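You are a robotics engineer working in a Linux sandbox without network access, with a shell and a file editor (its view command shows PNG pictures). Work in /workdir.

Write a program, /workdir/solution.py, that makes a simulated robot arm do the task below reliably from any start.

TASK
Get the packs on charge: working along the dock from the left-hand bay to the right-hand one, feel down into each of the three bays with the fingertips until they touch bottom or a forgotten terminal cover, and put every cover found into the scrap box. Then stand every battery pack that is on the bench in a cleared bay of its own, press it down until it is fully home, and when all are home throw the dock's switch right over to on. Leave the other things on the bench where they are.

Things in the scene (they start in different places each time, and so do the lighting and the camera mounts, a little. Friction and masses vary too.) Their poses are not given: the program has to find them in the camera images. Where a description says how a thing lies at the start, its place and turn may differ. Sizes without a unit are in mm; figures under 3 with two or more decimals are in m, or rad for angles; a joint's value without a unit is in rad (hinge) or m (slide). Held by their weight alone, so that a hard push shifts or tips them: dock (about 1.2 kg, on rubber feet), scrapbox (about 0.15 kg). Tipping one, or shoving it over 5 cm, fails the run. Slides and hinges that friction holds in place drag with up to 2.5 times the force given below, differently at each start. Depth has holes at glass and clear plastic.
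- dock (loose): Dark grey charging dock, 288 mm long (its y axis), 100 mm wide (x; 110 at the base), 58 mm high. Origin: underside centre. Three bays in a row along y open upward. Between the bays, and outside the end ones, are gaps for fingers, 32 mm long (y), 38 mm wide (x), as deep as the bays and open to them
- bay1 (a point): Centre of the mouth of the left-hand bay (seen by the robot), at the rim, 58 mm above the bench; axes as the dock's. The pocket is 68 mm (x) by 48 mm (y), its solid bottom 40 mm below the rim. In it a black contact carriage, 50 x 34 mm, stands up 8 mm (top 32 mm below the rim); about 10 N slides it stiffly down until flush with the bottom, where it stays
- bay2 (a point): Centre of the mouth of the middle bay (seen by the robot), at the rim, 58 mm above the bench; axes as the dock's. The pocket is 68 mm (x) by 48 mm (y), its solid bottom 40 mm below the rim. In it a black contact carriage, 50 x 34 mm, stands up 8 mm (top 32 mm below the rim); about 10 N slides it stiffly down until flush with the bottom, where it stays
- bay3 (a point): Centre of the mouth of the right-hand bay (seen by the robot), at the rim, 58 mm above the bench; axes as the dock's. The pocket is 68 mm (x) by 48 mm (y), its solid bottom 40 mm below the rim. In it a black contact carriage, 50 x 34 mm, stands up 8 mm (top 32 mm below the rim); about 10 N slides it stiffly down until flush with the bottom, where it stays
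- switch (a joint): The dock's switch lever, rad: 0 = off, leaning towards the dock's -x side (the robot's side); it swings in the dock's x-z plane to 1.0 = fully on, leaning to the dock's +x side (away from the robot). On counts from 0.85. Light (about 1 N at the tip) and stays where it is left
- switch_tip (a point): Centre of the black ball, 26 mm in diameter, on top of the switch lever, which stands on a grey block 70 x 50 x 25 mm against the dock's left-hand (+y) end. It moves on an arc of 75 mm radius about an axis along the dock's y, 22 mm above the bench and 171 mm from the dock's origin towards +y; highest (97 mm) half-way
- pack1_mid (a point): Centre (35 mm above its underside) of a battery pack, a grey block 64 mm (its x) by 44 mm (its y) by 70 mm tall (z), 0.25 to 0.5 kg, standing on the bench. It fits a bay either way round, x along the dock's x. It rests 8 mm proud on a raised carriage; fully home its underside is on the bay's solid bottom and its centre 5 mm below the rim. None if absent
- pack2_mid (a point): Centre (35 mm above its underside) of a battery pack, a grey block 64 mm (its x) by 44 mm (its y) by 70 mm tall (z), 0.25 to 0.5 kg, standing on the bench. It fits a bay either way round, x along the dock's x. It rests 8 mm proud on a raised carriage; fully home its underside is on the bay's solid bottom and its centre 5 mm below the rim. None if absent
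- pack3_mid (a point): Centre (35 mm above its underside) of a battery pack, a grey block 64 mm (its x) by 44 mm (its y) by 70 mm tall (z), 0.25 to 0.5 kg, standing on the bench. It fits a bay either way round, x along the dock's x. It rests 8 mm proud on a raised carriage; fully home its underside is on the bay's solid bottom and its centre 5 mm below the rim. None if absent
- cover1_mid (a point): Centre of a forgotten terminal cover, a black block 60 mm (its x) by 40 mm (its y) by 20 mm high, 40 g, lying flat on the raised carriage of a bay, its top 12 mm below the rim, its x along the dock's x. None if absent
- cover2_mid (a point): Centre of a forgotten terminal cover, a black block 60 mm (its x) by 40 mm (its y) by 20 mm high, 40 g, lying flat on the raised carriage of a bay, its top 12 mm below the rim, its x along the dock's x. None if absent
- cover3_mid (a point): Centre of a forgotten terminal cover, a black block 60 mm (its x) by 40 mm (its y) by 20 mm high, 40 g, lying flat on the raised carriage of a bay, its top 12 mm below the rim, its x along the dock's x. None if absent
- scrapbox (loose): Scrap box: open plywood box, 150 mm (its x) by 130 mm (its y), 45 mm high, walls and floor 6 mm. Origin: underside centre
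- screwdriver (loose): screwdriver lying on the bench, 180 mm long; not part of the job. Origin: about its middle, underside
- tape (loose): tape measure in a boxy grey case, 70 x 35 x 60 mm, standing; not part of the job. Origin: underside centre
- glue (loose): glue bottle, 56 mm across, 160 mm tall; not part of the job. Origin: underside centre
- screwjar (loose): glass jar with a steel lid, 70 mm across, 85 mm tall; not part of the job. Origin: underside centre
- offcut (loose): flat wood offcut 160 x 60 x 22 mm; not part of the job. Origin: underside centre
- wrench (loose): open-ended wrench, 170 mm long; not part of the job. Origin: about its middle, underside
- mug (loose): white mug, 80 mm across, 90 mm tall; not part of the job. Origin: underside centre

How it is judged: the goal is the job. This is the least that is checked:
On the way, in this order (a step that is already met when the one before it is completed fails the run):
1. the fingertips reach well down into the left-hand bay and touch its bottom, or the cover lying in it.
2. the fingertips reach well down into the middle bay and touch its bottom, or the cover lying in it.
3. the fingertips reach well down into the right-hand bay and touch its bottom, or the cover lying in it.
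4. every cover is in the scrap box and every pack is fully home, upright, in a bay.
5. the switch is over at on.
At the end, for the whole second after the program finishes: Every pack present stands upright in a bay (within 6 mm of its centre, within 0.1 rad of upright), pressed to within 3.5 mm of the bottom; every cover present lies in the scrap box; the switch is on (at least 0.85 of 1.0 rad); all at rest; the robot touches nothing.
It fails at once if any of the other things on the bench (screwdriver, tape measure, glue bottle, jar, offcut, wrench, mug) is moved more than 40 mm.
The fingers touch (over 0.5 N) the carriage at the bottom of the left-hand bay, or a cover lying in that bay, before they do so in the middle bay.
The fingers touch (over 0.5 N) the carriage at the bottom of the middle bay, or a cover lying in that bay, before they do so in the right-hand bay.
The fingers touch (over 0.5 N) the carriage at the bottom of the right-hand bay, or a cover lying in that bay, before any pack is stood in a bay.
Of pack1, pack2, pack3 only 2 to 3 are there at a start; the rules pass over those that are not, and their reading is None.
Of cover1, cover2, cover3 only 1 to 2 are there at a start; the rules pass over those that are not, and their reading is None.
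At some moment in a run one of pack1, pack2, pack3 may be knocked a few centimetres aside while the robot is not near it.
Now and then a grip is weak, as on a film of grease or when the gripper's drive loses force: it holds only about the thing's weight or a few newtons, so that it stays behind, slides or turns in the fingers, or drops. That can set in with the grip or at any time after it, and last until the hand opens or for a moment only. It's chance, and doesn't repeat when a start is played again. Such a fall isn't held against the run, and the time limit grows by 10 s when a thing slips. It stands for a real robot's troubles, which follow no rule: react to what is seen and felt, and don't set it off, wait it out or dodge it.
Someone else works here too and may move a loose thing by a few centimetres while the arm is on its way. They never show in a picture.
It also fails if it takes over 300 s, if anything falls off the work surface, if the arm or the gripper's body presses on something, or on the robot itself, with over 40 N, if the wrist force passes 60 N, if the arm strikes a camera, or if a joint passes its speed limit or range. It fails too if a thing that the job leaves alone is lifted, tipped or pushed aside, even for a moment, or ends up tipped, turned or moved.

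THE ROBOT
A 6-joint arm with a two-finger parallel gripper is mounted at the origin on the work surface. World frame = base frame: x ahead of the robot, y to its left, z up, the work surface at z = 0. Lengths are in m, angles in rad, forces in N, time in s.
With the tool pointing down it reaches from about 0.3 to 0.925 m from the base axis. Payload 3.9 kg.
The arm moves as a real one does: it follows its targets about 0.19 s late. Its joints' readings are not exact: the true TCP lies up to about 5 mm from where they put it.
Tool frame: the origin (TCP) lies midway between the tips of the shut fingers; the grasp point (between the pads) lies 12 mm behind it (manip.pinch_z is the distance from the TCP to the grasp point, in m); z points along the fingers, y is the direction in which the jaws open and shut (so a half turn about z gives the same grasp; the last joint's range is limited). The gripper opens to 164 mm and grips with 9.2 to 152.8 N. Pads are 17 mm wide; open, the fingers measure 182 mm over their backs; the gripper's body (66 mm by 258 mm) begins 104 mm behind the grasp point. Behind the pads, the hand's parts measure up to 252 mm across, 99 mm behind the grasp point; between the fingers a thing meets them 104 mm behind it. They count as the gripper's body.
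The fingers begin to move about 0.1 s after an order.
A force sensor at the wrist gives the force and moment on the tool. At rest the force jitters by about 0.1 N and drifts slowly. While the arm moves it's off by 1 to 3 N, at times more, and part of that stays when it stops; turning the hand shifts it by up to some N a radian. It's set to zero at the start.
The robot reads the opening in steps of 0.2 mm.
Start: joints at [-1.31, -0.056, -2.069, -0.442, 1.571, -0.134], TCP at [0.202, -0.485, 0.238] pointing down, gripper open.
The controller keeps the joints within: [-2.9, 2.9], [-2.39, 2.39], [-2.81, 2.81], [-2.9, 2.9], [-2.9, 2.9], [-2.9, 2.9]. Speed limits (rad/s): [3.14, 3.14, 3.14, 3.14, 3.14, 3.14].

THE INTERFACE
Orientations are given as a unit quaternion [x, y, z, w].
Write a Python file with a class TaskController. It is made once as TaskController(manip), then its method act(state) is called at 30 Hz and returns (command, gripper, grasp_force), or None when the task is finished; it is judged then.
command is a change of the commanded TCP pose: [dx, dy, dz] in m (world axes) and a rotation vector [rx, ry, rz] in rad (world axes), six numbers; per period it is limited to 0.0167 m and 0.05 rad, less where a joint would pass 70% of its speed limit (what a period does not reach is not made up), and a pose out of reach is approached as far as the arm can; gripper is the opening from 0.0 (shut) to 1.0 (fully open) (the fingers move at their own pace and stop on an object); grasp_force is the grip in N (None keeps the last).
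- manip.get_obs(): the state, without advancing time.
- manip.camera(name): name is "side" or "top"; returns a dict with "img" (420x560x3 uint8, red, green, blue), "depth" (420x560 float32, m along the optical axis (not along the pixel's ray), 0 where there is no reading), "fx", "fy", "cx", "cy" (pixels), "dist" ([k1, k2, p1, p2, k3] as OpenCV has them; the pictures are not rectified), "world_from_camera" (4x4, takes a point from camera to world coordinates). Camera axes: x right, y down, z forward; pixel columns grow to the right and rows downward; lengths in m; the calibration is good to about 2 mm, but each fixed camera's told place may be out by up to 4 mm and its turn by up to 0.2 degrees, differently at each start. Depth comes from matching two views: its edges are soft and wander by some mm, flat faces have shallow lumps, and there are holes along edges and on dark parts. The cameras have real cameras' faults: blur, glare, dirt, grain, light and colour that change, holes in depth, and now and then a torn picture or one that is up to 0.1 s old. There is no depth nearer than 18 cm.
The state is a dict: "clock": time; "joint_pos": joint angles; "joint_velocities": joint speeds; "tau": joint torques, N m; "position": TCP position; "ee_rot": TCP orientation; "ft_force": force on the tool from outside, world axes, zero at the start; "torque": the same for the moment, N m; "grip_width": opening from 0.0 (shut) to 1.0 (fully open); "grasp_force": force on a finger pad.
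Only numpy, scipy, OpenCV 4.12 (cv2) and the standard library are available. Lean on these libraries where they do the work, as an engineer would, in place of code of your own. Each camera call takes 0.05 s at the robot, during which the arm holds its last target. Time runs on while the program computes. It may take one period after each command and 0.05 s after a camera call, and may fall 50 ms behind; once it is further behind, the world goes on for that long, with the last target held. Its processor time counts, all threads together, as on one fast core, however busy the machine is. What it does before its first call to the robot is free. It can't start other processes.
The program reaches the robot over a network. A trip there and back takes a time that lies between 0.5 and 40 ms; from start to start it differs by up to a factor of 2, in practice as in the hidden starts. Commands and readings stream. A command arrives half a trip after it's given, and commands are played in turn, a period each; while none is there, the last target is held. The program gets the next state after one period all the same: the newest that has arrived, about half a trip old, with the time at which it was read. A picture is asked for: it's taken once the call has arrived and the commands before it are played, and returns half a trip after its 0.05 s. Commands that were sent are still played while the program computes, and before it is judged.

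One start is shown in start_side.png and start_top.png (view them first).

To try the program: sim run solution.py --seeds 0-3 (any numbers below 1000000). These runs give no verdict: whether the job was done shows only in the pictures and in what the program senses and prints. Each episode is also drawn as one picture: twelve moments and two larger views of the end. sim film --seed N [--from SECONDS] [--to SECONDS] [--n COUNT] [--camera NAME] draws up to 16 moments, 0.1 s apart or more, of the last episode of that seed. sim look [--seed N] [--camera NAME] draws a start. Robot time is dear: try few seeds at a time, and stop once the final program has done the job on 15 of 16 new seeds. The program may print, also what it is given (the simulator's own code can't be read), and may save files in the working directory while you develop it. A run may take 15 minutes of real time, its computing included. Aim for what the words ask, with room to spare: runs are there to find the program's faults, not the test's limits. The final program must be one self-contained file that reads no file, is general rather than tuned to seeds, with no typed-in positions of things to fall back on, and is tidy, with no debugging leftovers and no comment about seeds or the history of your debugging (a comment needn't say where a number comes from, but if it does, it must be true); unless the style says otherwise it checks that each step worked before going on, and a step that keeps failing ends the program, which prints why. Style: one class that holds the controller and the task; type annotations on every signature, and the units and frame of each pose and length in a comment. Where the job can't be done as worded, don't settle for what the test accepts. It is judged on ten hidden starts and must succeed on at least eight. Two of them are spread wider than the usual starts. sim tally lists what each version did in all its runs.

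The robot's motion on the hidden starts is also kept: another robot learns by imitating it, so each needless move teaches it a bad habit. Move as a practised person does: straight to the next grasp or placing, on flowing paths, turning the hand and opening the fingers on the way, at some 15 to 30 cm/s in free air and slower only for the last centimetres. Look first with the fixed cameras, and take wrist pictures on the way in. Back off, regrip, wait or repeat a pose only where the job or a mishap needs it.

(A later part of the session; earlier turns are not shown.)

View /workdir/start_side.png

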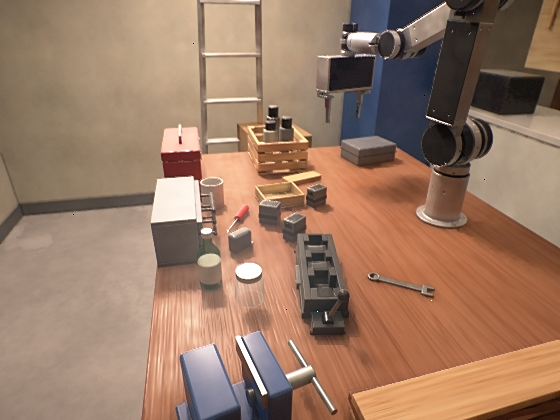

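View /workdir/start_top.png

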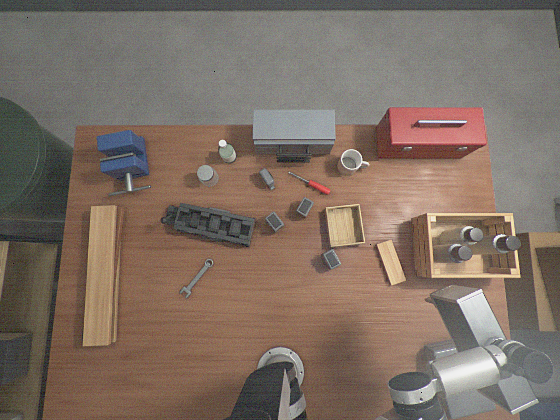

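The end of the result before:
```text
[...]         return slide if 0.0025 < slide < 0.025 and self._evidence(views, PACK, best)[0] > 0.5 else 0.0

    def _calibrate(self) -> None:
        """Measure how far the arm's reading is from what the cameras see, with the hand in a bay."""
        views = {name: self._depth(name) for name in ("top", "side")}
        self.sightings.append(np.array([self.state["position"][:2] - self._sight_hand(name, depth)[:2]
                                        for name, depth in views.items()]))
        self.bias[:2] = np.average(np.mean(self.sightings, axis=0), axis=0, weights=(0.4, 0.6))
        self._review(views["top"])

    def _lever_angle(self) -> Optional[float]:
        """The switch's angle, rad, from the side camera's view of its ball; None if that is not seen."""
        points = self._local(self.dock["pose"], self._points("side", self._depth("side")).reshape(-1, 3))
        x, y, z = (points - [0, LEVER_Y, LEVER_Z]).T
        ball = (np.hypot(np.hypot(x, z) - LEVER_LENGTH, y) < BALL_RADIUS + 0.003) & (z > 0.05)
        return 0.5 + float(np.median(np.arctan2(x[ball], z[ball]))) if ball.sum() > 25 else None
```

```bash
cd /workdir; awk 'length>120{print FILENAME": "FNR": "length": "$0}' solution.py; grep -n "near the dock" solution.py; wc -l solution.py; sim tally | tail -20
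```

```bash
cd /workdir; sed -n 1,420p solution.py
```

```text
solution.py: 183: 122:             spots = [self._at(self.box["pose"], x, -0.4 * x, low), self._at(self.box["pose"], 0.8 * x, 0, low, np.pi / 2)]
solution.py: 532: 121:         self._route([(grasp + 0.08 * back + [0, 0, 0.03, 0, 0, 0], CRUISE), (grasp + 0.04 * back, NEAR), (grasp, 0.025)])
solution.py: 552: 123:         fingers = (np.abs(x) < PAD_HALF + 0.003) & (np.abs(np.abs(y) - (opening + FINGER_THICKNESS) / 2) < 0.007) & (z > 0)
solution.py: 941: 121:         grid = np.array([[CELL, 0, centre[0] - half * CELL], [0, CELL, centre[1] - half * CELL], [0, 0, thing["level"]]])
solution.py: 1013: 142:         arm = (z > 0.2) & (np.abs(x * heading[1] - y * heading[0]) < 0.2) & (x * heading[0] + y * heading[1] < np.linalg.norm(tcp[:2]) + 0.15)
228:        """The best grasp on a standing pack, with a cost that also favours the packs near the dock."""
1109 solution.py
versions 1-4: 25 runs
version 5, dev.py: 8 runs, on seeds 4-11; peak wrist force 62 N, highest fall 21 mm, largest shift of a thing to be left alone 0 mm
version 6, dev.py: 5 runs, on seeds 4-8; peak wrist force 43 N, highest fall 16 mm, largest shift of a thing to be left alone 0 mm
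version 7, dev.py: 8 runs, on seeds 4-5,12-17; peak wrist force 39 N, highest fall 16 mm, largest shift of a thing to be left alone 0 mm
version 8, inj.py: 6 runs, on seeds 20-25; peak wrist force 43 N, highest fall 86 mm, largest shift of a thing to be left alone 0 mm
version 9, inj.py: 3 runs, on seeds 20,23-24; peak wrist force 27 N, highest fall 33 mm, largest shift of a thing to be left alone 0 mm
version 10, inj.py: 4 runs, on seeds 26-29; peak wrist force 26 N, highest fall 74 mm, largest shift of a thing to be left alone 0 mm
version 11, inj.py: 4 runs, on seeds 26-29; peak wrist force 26 N, highest fall 29 mm, largest shift of a thing to be left alone 0 mm
version 12, inj.py: 2 runs, on seeds 23-24; peak wrist force 57 N, highest fall 33 mm, largest shift of a thing to be left alone 0 mm
version 13, inj.py: 2 runs, on seeds 23-24; peak wrist force 31 N, highest fall 33 mm, largest shift of a thing to be left alone 0 mm
version 14, dev.py: 10 runs, on seeds 30-39; peak wrist force 42 N, highest fall 12 mm, largest shift of a thing to be left alone 0 mm
version 15, inj.py: 2 runs, on seeds 23-24; peak wrist force 49 N, highest fall 33 mm, largest shift of a thing to be left alone 0 mm
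version 16, inj.py: 2 runs, on seeds 23-24; peak wrist force 28 N, highest fall 33 mm, largest shift of a thing to be left alone 0 mm
The program as it stands hasn't run.
```

```text
"""Clear a charging dock of terminal covers, load it with battery packs and switch it on.

Units are m, rad, N and s throughout.
  pose:   [x, y, z, yaw] of a thing's underside centre, in the world frame as the cameras see it.
  target: [x, y, z, rx, ry, yaw] of the TCP, in the base frame as the arm reads it. The tool points
          down, is turned by yaw about z and is then leant by the world rotation vector [rx, ry, 0].
  solid:  rows [x0, y0, z0, x1, y1, z1] of blocks, in the thing's own frame.
"""
from collections import deque
from typing import Any, Callable, Generator, Optional, Sequence

import cv2
import numpy as np
from scipy.optimize import minimize
from scipy.spatial.transform import Rotation

Array = np.ndarray
Script = Generator[None, None, Any]  # each yield lets one control period pass
Leg = tuple[Array, float]  # a target and the speed towards it, m/s
# "solid", "pose", the "level" of its top (m above the bench, give or take "band"), and the "slack" (m) of a refit
Thing = dict[str, Any]

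PERIOD = 1 / 30  # s
CRUISE, NEAR, CREEP = 0.28, 0.12, 0.015  # m/s: in free air, in the last centimetres, into contact
ACCELERATION = 0.9  # m/s^2
TURN_LENGTH = 0.22  # m of path that one rad of turning counts for
GRIP_FORCE = 70.0  # N
TRIES = 4

# Heights above the bench and places in the dock's frame, m.
RIM, COVER_TOP, CARRIAGE_TOP, BAY_BOTTOM = 0.058, 0.046, 0.026, 0.018
BAYS = (0.08, 0.0, -0.08)  # y, from the left-hand bay to the right-hand one
BAY_PLAY = 0.002  # on each side of a centred pack
LEVER_Y, LEVER_Z, LEVER_LENGTH, BALL_RADIUS = 0.171, 0.022, 0.075, 0.013
PACK_SIZE = np.array([0.064, 0.044, 0.070])
PACK_PANEL = np.array([0.050, 0.030])  # the dark rectangle on a pack's top, as pictures show it
PACK_BAND = (0.023, 0.036)  # heights of the dark band round its sides
PACK_LABEL = (0.048, 0.059, 0.012)  # heights and half width of the dark label on each end
COVER_SIZE = np.array([0.060, 0.040, 0.020])
BOX_FLOOR = 0.006

# The hand, m, in a frame at the TCP with z up and y along the jaws' travel.
FULL_OPENING, FINGER_THICKNESS, PAD_HALF = 0.164, 0.009, 0.0085
BODY_HALF, BODY_UNDERSIDE = np.array([0.033, 0.129]), 0.110
WRIST = (0.36, 0.2)  # roughly: back from the TCP to the wrist's cross link, and along that to the forearm
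PACK_GRIP_HEIGHT = 0.047  # TCP above a pack's underside: the fingertips stay above the rim

# Solids, written in mm.
HAND = np.array([[-32, -128, 125, 32, 128, 251]]) / 1000  # the body's casing, as depth pictures show it
PACK = np.array([[-32, -22, 0, 32, 22, 70]]) / 1000
BOX = np.array([[-75, -65, 0, 75, 65, 6]]
               + [[x, -65, 0, x + 6, 65, 45] for x in (-75, 69)]
               + [[-75, y, 0, 75, y + 6, 45] for y in (-65, 59)]) / 1000
DOCK = np.array([[-50, -144, 0, 50, 144, 18], [-55, -144, 0, 55, 144, 10], [-35, 144, 0, 35, 194, 25]]
                + [[x, -144, 0, x + 16, 144, 58] for x in (-50, 34)]
                + [[-50, y, 0, 50, y + 8, 58] for y in (-144, 136)]
                + [[x, y, 0, x + 15, y + 32, 58] for x in (-34, 19) for y in (-136, -56, 24, 104)]) / 1000

CELL = 0.004  # m, pitch of the search grid
WORK_CENTRE, WORK_RADIUS = np.array([0.55, 0.0]), 0.56  # m, world: the square that is searched
MATCH = 1.2  # least template score (of 2) that counts as a find
MOVED = 0.04  # share of a thing that must look empty for it to count as moved


class TaskController:
    """Runs the job as a generator: it queues smooth paths, and act() plays one step of them a period."""

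    def __init__(self, manip: Any) -> None:
        self.manip = manip
        self.script = self._job()
        self.state: dict[str, Any] = {}
        self.forces: deque[Array] = deque(maxlen=14)  # recent wrist forces, N, world axes
        self.deaf_until = 0.0  # s; the force is not recorded while the hand comes off a contact
        self.contact = np.zeros(3)  # the TCP at the last contact, m, world
        self.target: Optional[Array] = None  # as last commanded
        self.step = np.zeros(6)  # the target's last change
        self.path: deque[Array] = deque()
        self.opening = FULL_OPENING  # m
        self.next_opening: Optional[float] = None  # m, ordered once the TCP has risen to free_height
        self.free_height = 0.0  # m, base frame
        self.held: Optional[float] = None  # width of the thing in the fingers, m
        self.drop = 0.0  # how far that thing hangs below the TCP, m
        self.cameras: dict[str, dict[str, Any]] = {}
        self.scene = np.empty(0)  # world point of each top-camera pixel without the robot, m; NaN if unknown
        self.bias = np.zeros(3)  # arm's reading less the cameras' view of the TCP at the dock, m
        self.sightings: list[Array] = []  # that bias in x and y as the top and the side camera measured it, m
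        self.dock: Thing = {}
        self.box: Thing = {}
        self.packs: list[Thing] = []  # those on the bench
        self.loaded: list[float] = []  # dock-frame y of the bays that hold a pack, m
        self.scrapped = 0

    def act(self, state: dict[str, Any]) -> Optional[tuple[Array, float, float]]:
        self.state = state
        if state["clock"] >= self.deaf_until:
            self.forces.append(np.asarray(state["ft_force"]))
        if self.target is None:
            self.target = self._as_target(state["position"], self._hand_axes())
        try:
            next(self.script)
        except StopIteration:
            return None
        except RuntimeError as error:
            print(f"Giving up: {error}")
            return None
        if self.next_opening is not None and state["position"][2] >= self.free_height:
            self.opening, self.next_opening = self.next_opening, None
        self.step = self.path[0] - self.target if self.path else np.zeros(6)
        excess = max(np.linalg.norm(self.step[:3]) / 0.016, np.linalg.norm(self.step[3:]) / 0.048)
        if excess > 1:  # the controller would cut the step short and not make it up
            self.step /= excess
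        elif self.path:
            self.path.popleft()
        before, self.target = self.target, self.target + self.step
        turn = (self._attitude(self.target) * self._attitude(before).inv()).as_rotvec()
        return np.r_[self.step[:3], turn], self.opening / FULL_OPENING, GRIP_FORCE

    # ------------------------------------------------------------------ the job

    def _job(self) -> Script:
        covers_seen = self._survey()
        for bay, seen in zip(BAYS, covers_seen):
            if (yield from self._feel(bay, seen)):
                yield from self._scrap_cover(bay, sum(covers_seen) == 1)
        while self.packs:
            yield from self._load(min(self.packs, key=lambda pack: self._pack_grasp(pack)["cost"]))
        yield from self._throw_switch()
        print("Done: covers scrapped, packs home, switch on.")

    def _feel(self, bay: float, cover_seen: bool) -> Script:
        """Touch down in the bay at dock-frame y = bay; return whether a cover lies in it."""
        def legs() -> list[Leg]:
            margin = 0.001 if self.sightings else 0.007  # m; the first touch calibrates the height
            self.next_opening = 0.0
            return [(self._at(self.dock["pose"], 0, bay, (COVER_TOP if cover_seen else CARRIAGE_TOP) + margin), NEAR),
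                    (self._at(self.dock["pose"], 0, bay, BAY_BOTTOM - 0.01), 0.02)]

        for attempt in range(TRIES):
            yield from self._travel(legs, self.dock)
            touched = yield from self._guard()
            x, y, height = self._local(self.dock["pose"], self.contact)
            cover = height > (COVER_TOP + CARRIAGE_TOP) / 2
            believable = cover == cover_seen or attempt > 0  # a surprise is felt for twice
            if touched and believable and height < COVER_TOP + 0.009 and np.hypot(x, y - bay) < 0.01:
                if not self.sightings:
                    self.bias[2] = height - (COVER_TOP if cover else CARRIAGE_TOP)
                self._calibrate()
                return cover
            yield from self._stand_back(self.dock["pose"])
        raise RuntimeError("the fingertips do not get down into a bay")

    def _scrap_cover(self, bay: float, only_one: bool) -> Script:
        """Take the cover that the fingertips have just touched to the scrap box."""
        pose, size, in_bay = self._bay_pose(bay, CARRIAGE_TOP), COVER_SIZE, True
        self._plan([(self._at(pose, 0, 0, size[2] + 0.005), NEAR)])
        for _ in range(TRIES):
            if in_bay:
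                self.opening = size[1] + 0.022
                yield from self._await_opening(0.012)
                self._plan([(self._at(pose, 0, 0, size[2] + 0.005), NEAR), (self._at(pose, 0, 0, 0.003), 0.06)])
            yield from self._guard(settle=0.002)
            self._forget(pose, size)
            if (yield from self._grip(0.016, 0.068, pose[2])) and (yield from self._put_in_box(only_one)):
                return
            if in_bay and self._stayed_behind(pose):
                yield from self._let_go()
                continue
            pose, size = self._lie_of_cover((yield from self._find_dropped()))
            if np.all(np.abs(self._local(self.box["pose"], pose[:3])) < [0.062, 0.052, 0.02]):
                self.scrapped += 1
                return
            grasp = self._choose_grasp(pose, size, max(pose[2] + size[2] - 0.015, 0.004))
            self.opening, in_bay = grasp["opening"], False
            self._route([(grasp["target"] + [0, 0, 0.018, 0, 0, 0], NEAR), (grasp["target"], CREEP)])
        raise RuntimeError("a cover cannot be brought to the scrap box")

    def _put_in_box(self, only_one: bool) -> Script:
        """Lay the held cover in the scrap box; return False if it is lost on the way."""
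        x = 0.0 if only_one else (0.031, -0.031)[self.scrapped % 2]  # m, box frame: two lie side by side

        def legs() -> list[Leg]:
            low = BOX_FLOOR + self.drop + 0.006
            spots = [self._at(self.box["pose"], x, -0.4 * x, low), self._at(self.box["pose"], 0.8 * x, 0, low, np.pi / 2)]
            for spot in spots:  # tall neighbours may keep the hand up, and the less so if it is turned
                spot[2] = max(spot[2], self._headroom(spot, self._obstacles()))
            return [(spots[1] if spots[1][2] < spots[0][2] - 0.04 else spots[0], NEAR)]

        for _ in range(TRIES):
            yield from self._travel(legs, self.box)
            blocked = yield from self._guard(settle=0.004)
            if self._lost():
                return False
            if not blocked or self.contact[2] - self.drop < 0.035:  # not on the box's rim
                yield from self._release()
                self.scrapped += 1
                return True
            yield from self._stand_back(self.box["pose"])
        raise RuntimeError("the held cover does not go down into the scrap box")

    def _load(self, pack: Thing) -> Script:
        """Stand the pack in a free bay and press it home."""
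        free = [bay for bay in BAYS if bay not in self.loaded]
        bay = free[-len(self.packs)]  # far bays first, so that no pack is carried over another
        for _ in range(TRIES + 2):
            x, y, z = self._local(self.dock["pose"], pack["pose"][:3])
            fallen_in = [other for other in free if np.hypot(x, y - other) < 0.008 and z < RIM - 0.02]
            hold = None if fallen_in else (yield from self._pick(pack))
            self.packs = [other for other in self.packs if other is not pack]
            self._forget(pack["pose"], PACK_SIZE)
            if fallen_in:
                if (yield from self._press_with_fingertips(fallen_in[0])):
                    self.loaded.append(fallen_in[0])
                    return
            elif hold is not None and (yield from self._insert(bay, hold)):
                if (yield from self._seat(bay, hold)):
                    self.loaded.append(bay)
                    return
            elif self.held and not self._lost():  # it will not go in as it is held
                yield from self._set_down(self._at(np.r_[self._free_spot(), 0, self.target[5]], 0, 0, -hold[2]))
            if self._stayed_behind(pack["pose"]):
                yield from self._let_go()
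            else:
                pack["pose"] = yield from self._recover_pack()
            self.packs.append(pack)
        raise RuntimeError("a pack cannot be brought home in a bay")

    def _pack_grasp(self, pack: Thing) -> dict[str, Any]:
        """The best grasp on a standing pack, with a cost that also favours the packs near the dock."""
        grasp = self._choose_grasp(pack["pose"], PACK_SIZE, pack["pose"][2] + PACK_GRIP_HEIGHT)
        grasp["cost"] += np.linalg.norm(pack["pose"][:2] - self.target[:2])
        return grasp

    def _pick(self, pack: Thing) -> Script:
        """Grip a standing pack. Return its pose in the hand's frame, or None if that fails."""
        grasp: dict[str, Any] = {}

        def legs() -> list[Leg]:
            grasp.update(self._pack_grasp(pack))
            self.next_opening = grasp["opening"]
            above, past = (grasp["target"] + [0, 0, z, 0, 0, 0] for z in (0.027, 0.015))  # either side of its top
            sure = pack["in_sight"] and grasp["room"] > 0.014
            return [(above, CRUISE), (past, NEAR if sure else CREEP), (grasp["target"], NEAR)]

        yield from self._travel(legs, pack)
        if (yield from self._guard(settle=0.003)):
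            return None
        self.opening = 0.0
        yield
        depth = self._depth("top")
        hand = self._sight_hand("top", depth)
        hand[:2] += np.mean(self.sightings, axis=0)[0] - self.bias[:2]  # this camera's own error, as at the dock
        self._review(depth)
        if not (yield from self._grip(grasp["width"] - 0.004, grasp["width"] + 0.004, pack["pose"][2])):
            return None
        along = self._local(hand, pack["pose"][:3])[0]  # the jaws centre it the other way
        return np.array([along, 0.0, -self.drop, grasp["turn"]])

    def _holding(self, hold: Array, x: float, y: float, z: float) -> Array:
        """The target that puts the held pack's underside centre at dock-frame (x, y, z)."""
        target = self._at(self.dock["pose"], x, y, z, hold[3])
        target[:3] -= self._rz(target[5]) @ hold[:3]
        return target

    def _insert(self, bay: float, hold: Array) -> Script:
        """Carry the held pack to the bay and bring its underside in past the rim; return whether it is."""
        def legs() -> list[Leg]:
            return [(self._holding(hold, 0, bay, RIM + 0.005), NEAR), (self._holding(hold, 0, bay, RIM - 0.005), 0.014)]

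        def has_slid(depth: Array) -> bool:
            slide = self._slide(depth, hold)
            hold[2], self.drop = hold[2] - slide, self.drop + slide
            return slide > 0

        yield from self._travel(legs, self.dock, flow_on=True, also=has_slid)
        blocked = yield from self._guard()
        if blocked and not self._lost() and self.contact[2] + hold[2] < RIM + 0.025:
            hold[2], self.drop = RIM - self.contact[2], self.contact[2] - RIM
            blocked = not (yield from self._corner_in(bay, hold))
        return not blocked and not self._lost()

    def _corner_in(self, bay: float, hold: Array) -> Script:
        """For a pack that met the rim: dip one corner in, feel for the two walls and stand it up there."""
        axes = self._rz(self.dock["pose"][3])
        lean = axes @ [0.2, -0.15, 0.0]  # rad, world: lowers the corner at the dock's -x and -y
        depth, inset = 0.004, 0.005  # m
        corner = axes @ [-PACK_SIZE[0] / 2, -PACK_SIZE[1] / 2, 0.0]  # m, world axes, from the underside centre
        arm = -self._rz(self.target[5]) @ hold[:3] - corner  # from that corner to the TCP
        swing = np.r_[Rotation.from_rotvec(lean).apply(arm) - arm, lean[:2], 0.0]

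        def leaning(shift: Array, z: float) -> Array:
            return self._holding(hold, shift[0], bay + shift[1], z) + swing

        shift = np.array([inset, inset])  # m, dock frame
        self._plan([(self._holding(hold, 0, bay, RIM + 0.004), NEAR), (leaning(shift, RIM + 0.004), NEAR)])
        yield from self._finish(0.004)
        self._plan([(leaning(shift, RIM - depth), CREEP)])
        if (yield from self._guard(settle=0.001)):
            return False
        for axis in (0, 1):
            reach = shift - np.eye(2)[axis] * (2 * inset + 0.008)
            self._plan([(leaning(reach, RIM - depth), 0.012)])
            if not (yield from self._guard(push=-axes[:, axis], limit=2.5)):
                return False
            shift[axis] = (self.contact + self.bias - leaning(np.zeros(2), RIM)[:3]) @ axes[:, axis] + BAY_PLAY
            self._plan([(leaning(shift, RIM - depth), NEAR)])
            yield from self._finish(0.001)
        self._plan([(self._holding(hold, shift[0], bay + shift[1], RIM - depth), 0.07)])
        if (yield from self._guard(limit=6.0, settle=0.001)):
            return False
        jaws = self._rz(self.target[5])[:, 1]  # an error along the jaws will partly come again with the next pack
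        self.bias += 0.5 * jaws * (jaws @ axes[:, :2] @ shift)
        return True

    def _seat(self, bay: float, hold: Array) -> Script:
        """Press the pack down in the grip and let go; return whether it is home."""
        home = yield from self._press(BAY_BOTTOM - hold[2])
        yield from self._release()
        return home or (yield from self._press_with_fingertips(bay))

    def _press_with_fingertips(self, bay: float) -> Script:
        """Press on the top of the pack in the bay; return whether its height shows it to be home."""
        top = BAY_BOTTOM + PACK_SIZE[2]
        self._route([(self._at(self.dock["pose"], 0, bay, top + 0.022, symmetry=np.pi / 2), NEAR)])
        yield from self._finish(0.004)
        self.opening = 0.0
        yield from self._await_opening(0.01)
        return (yield from self._press(top))

    def _press(self, home: float) -> Script:
        """Push down, giving way sideways; return whether a hard stop is met with the TCP home m high.

        The arm is stiff, so the speed falls as the carriage's drag rises and as the stop comes near.
        """
        self.path.clear()
        rest, touching = np.median(self.forces, axis=0), False
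        while True:
            force = self.forces[-1] - rest
            above = self._tcp()[2] - home
            rise = self.forces[-1][2] - np.median(list(self.forces)[-6:-2], axis=0)[2]
            stopped = force[2] > 30.0 or (abs(above) < 0.0025 and force[2] > 13.0 and rise > 4.5)
            if stopped or above < -0.004:
                break
            target = self.target.copy()
            if force[2] > 5.0 and not touching:
                touching, target[2] = True, max(target[2], self.state["position"][2] - 0.004)
            to_go = target[2] - self.bias[2] - home
            speed = np.interp(force[2], (8, 22), (0.012, 0.005)) if touching else 0.045 if to_go > 0.006 else 0.015
            target[2] -= (speed if to_go > -0.001 else 0.005) * PERIOD
            target[:2] += 3e-5 * (force[:2] - np.clip(force[:2], -1.5, 1.5))
            self.path.append(target)
            yield
        yield from self._back_off(np.array([0, 0, 0.0015]), rest)
        return stopped and abs(above) < 0.0025

    def _throw_switch(self) -> Script:
        """Sweep the lever's ball over with the side of the shut fingertips."""
        throw = LEVER_LENGTH * np.sin(0.5)  # m, dock x of the ball at either end
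        gap = BALL_RADIUS + PAD_HALF  # m from the TCP to the ball's centre when they touch

        def spot(x: float, z: float = 0.079) -> Array:
            return self._at(self.dock["pose"], x, LEVER_Y, z, symmetry=np.pi / 2)

        def legs() -> list[Leg]:
            self.next_opening = 0.0
            return [(spot(-throw - gap - 0.017), 0.18), (spot(-throw - gap + 0.02), 0.07), (spot(-gap), NEAR)]

        for _ in range(TRIES):
            yield from self._travel(legs, self.dock, flow_on=True)
            forward = self._rz(self.dock["pose"][3])[:, 0]
            if not (yield from self._guard(push=forward, limit=12.0)):
                self._plan([(spot(throw - gap - 0.003), NEAR), (spot(throw - gap + 0.007), CREEP)])
                yield from self._guard(push=forward, limit=5.0, settle=0.002)
            x = self._local(self.dock["pose"], self._tcp())[0]
            self._plan([(spot(x - 0.012, 0.089), NEAR), (spot(x - 0.02, 0.15), CRUISE)])
            yield from self._finish(0.005)
            angle = self._lever_angle()
            if angle is None:
                angle = 0.5 + np.arcsin(np.clip((x + gap) / LEVER_LENGTH, -1, 1))
            if angle > 0.88:
                return
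            self._review(self._depth("top"))
        raise RuntimeError("the switch does not go over")

    # ------------------------------------------------------------------ mishaps

    def _stayed_behind(self, pose: Array) -> bool:
        """Whether the fingers have slid off the thing at the pose as they rose."""
        return self._lost() and np.linalg.norm(self._tcp() - [0, 0, self.drop] - pose[:3]) < 0.035

    def _let_go(self) -> Script:
        """Stop, and open the fingers clear of whatever they held or met."""
        self.path.clear()
        self.opening = self.held + 0.024 if self._lost() else max(self.opening, self._width() + 0.008)
        self.held, self.drop, self.next_opening = None, 0.0, None
        yield from self._await_opening(0.006)

    def _free_spot(self) -> Array:
        """World x and y (m) of a bare patch of bench near the hand, at a comfortable reach."""
        height = cv2.GaussianBlur(np.nan_to_num(self.scene[..., 2], nan=0.02), (0, 0), 1.0)
        under, around = (cv2.dilate(height, cv2.getStructuringElement(cv2.MORPH_ELLIPSE, (n, n))) for n in (33, 61))
        places = self.scene[..., :2]
        cost = (200 * np.maximum(under, 0.003) + 5 * around + np.linalg.norm(places - self._tcp()[:2], axis=-1)
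                + 10 * np.maximum(np.abs(places - WORK_CENTRE) - [0.15, 0.3], 0).sum(axis=-1) + 10 * (height < -0.01))
        return places.reshape(-1, 2)[np.nanargmin(cost)]

    def _set_down(self, target: Array) -> Script:
        """Stand the held pack on the bench, which it should reach at about the target, and let go."""
        self._route([(target + [0, 0, 0.02, 0, 0, 0], NEAR), (target - [0, 0, 0.015, 0, 0, 0], CREEP)])
        yield from self._guard(settle=0.002)
        if self.state["position"][2] > target[2] + 0.03 and not self._lost():
            raise RuntimeError("the held pack has met something on its way back to the bench")
        if not self._lost():
            yield from self._release(look=False)  # the pack is to show as new at the next look

    def _stand_back(self, site: Array, aside: float = 0.33) -> Script:
        """Move until the top camera sees the hand aside m from the world point site, and look things over."""
        eye = self.cameras["top"]["origin"]
        y = site[1] + (-aside if site[1] > eye[1] + 0.05 else aside)  # m, world, where the hand is to hide the bench
        y = eye[1] + (y - eye[1]) * (1 - 0.42 / eye[2])  # the top of the hand will be about 0.42 m high
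        spot = np.array([np.clip(site[0], 0.42, 0.6), y, 0.16 + self.drop, self.target[5]])
```

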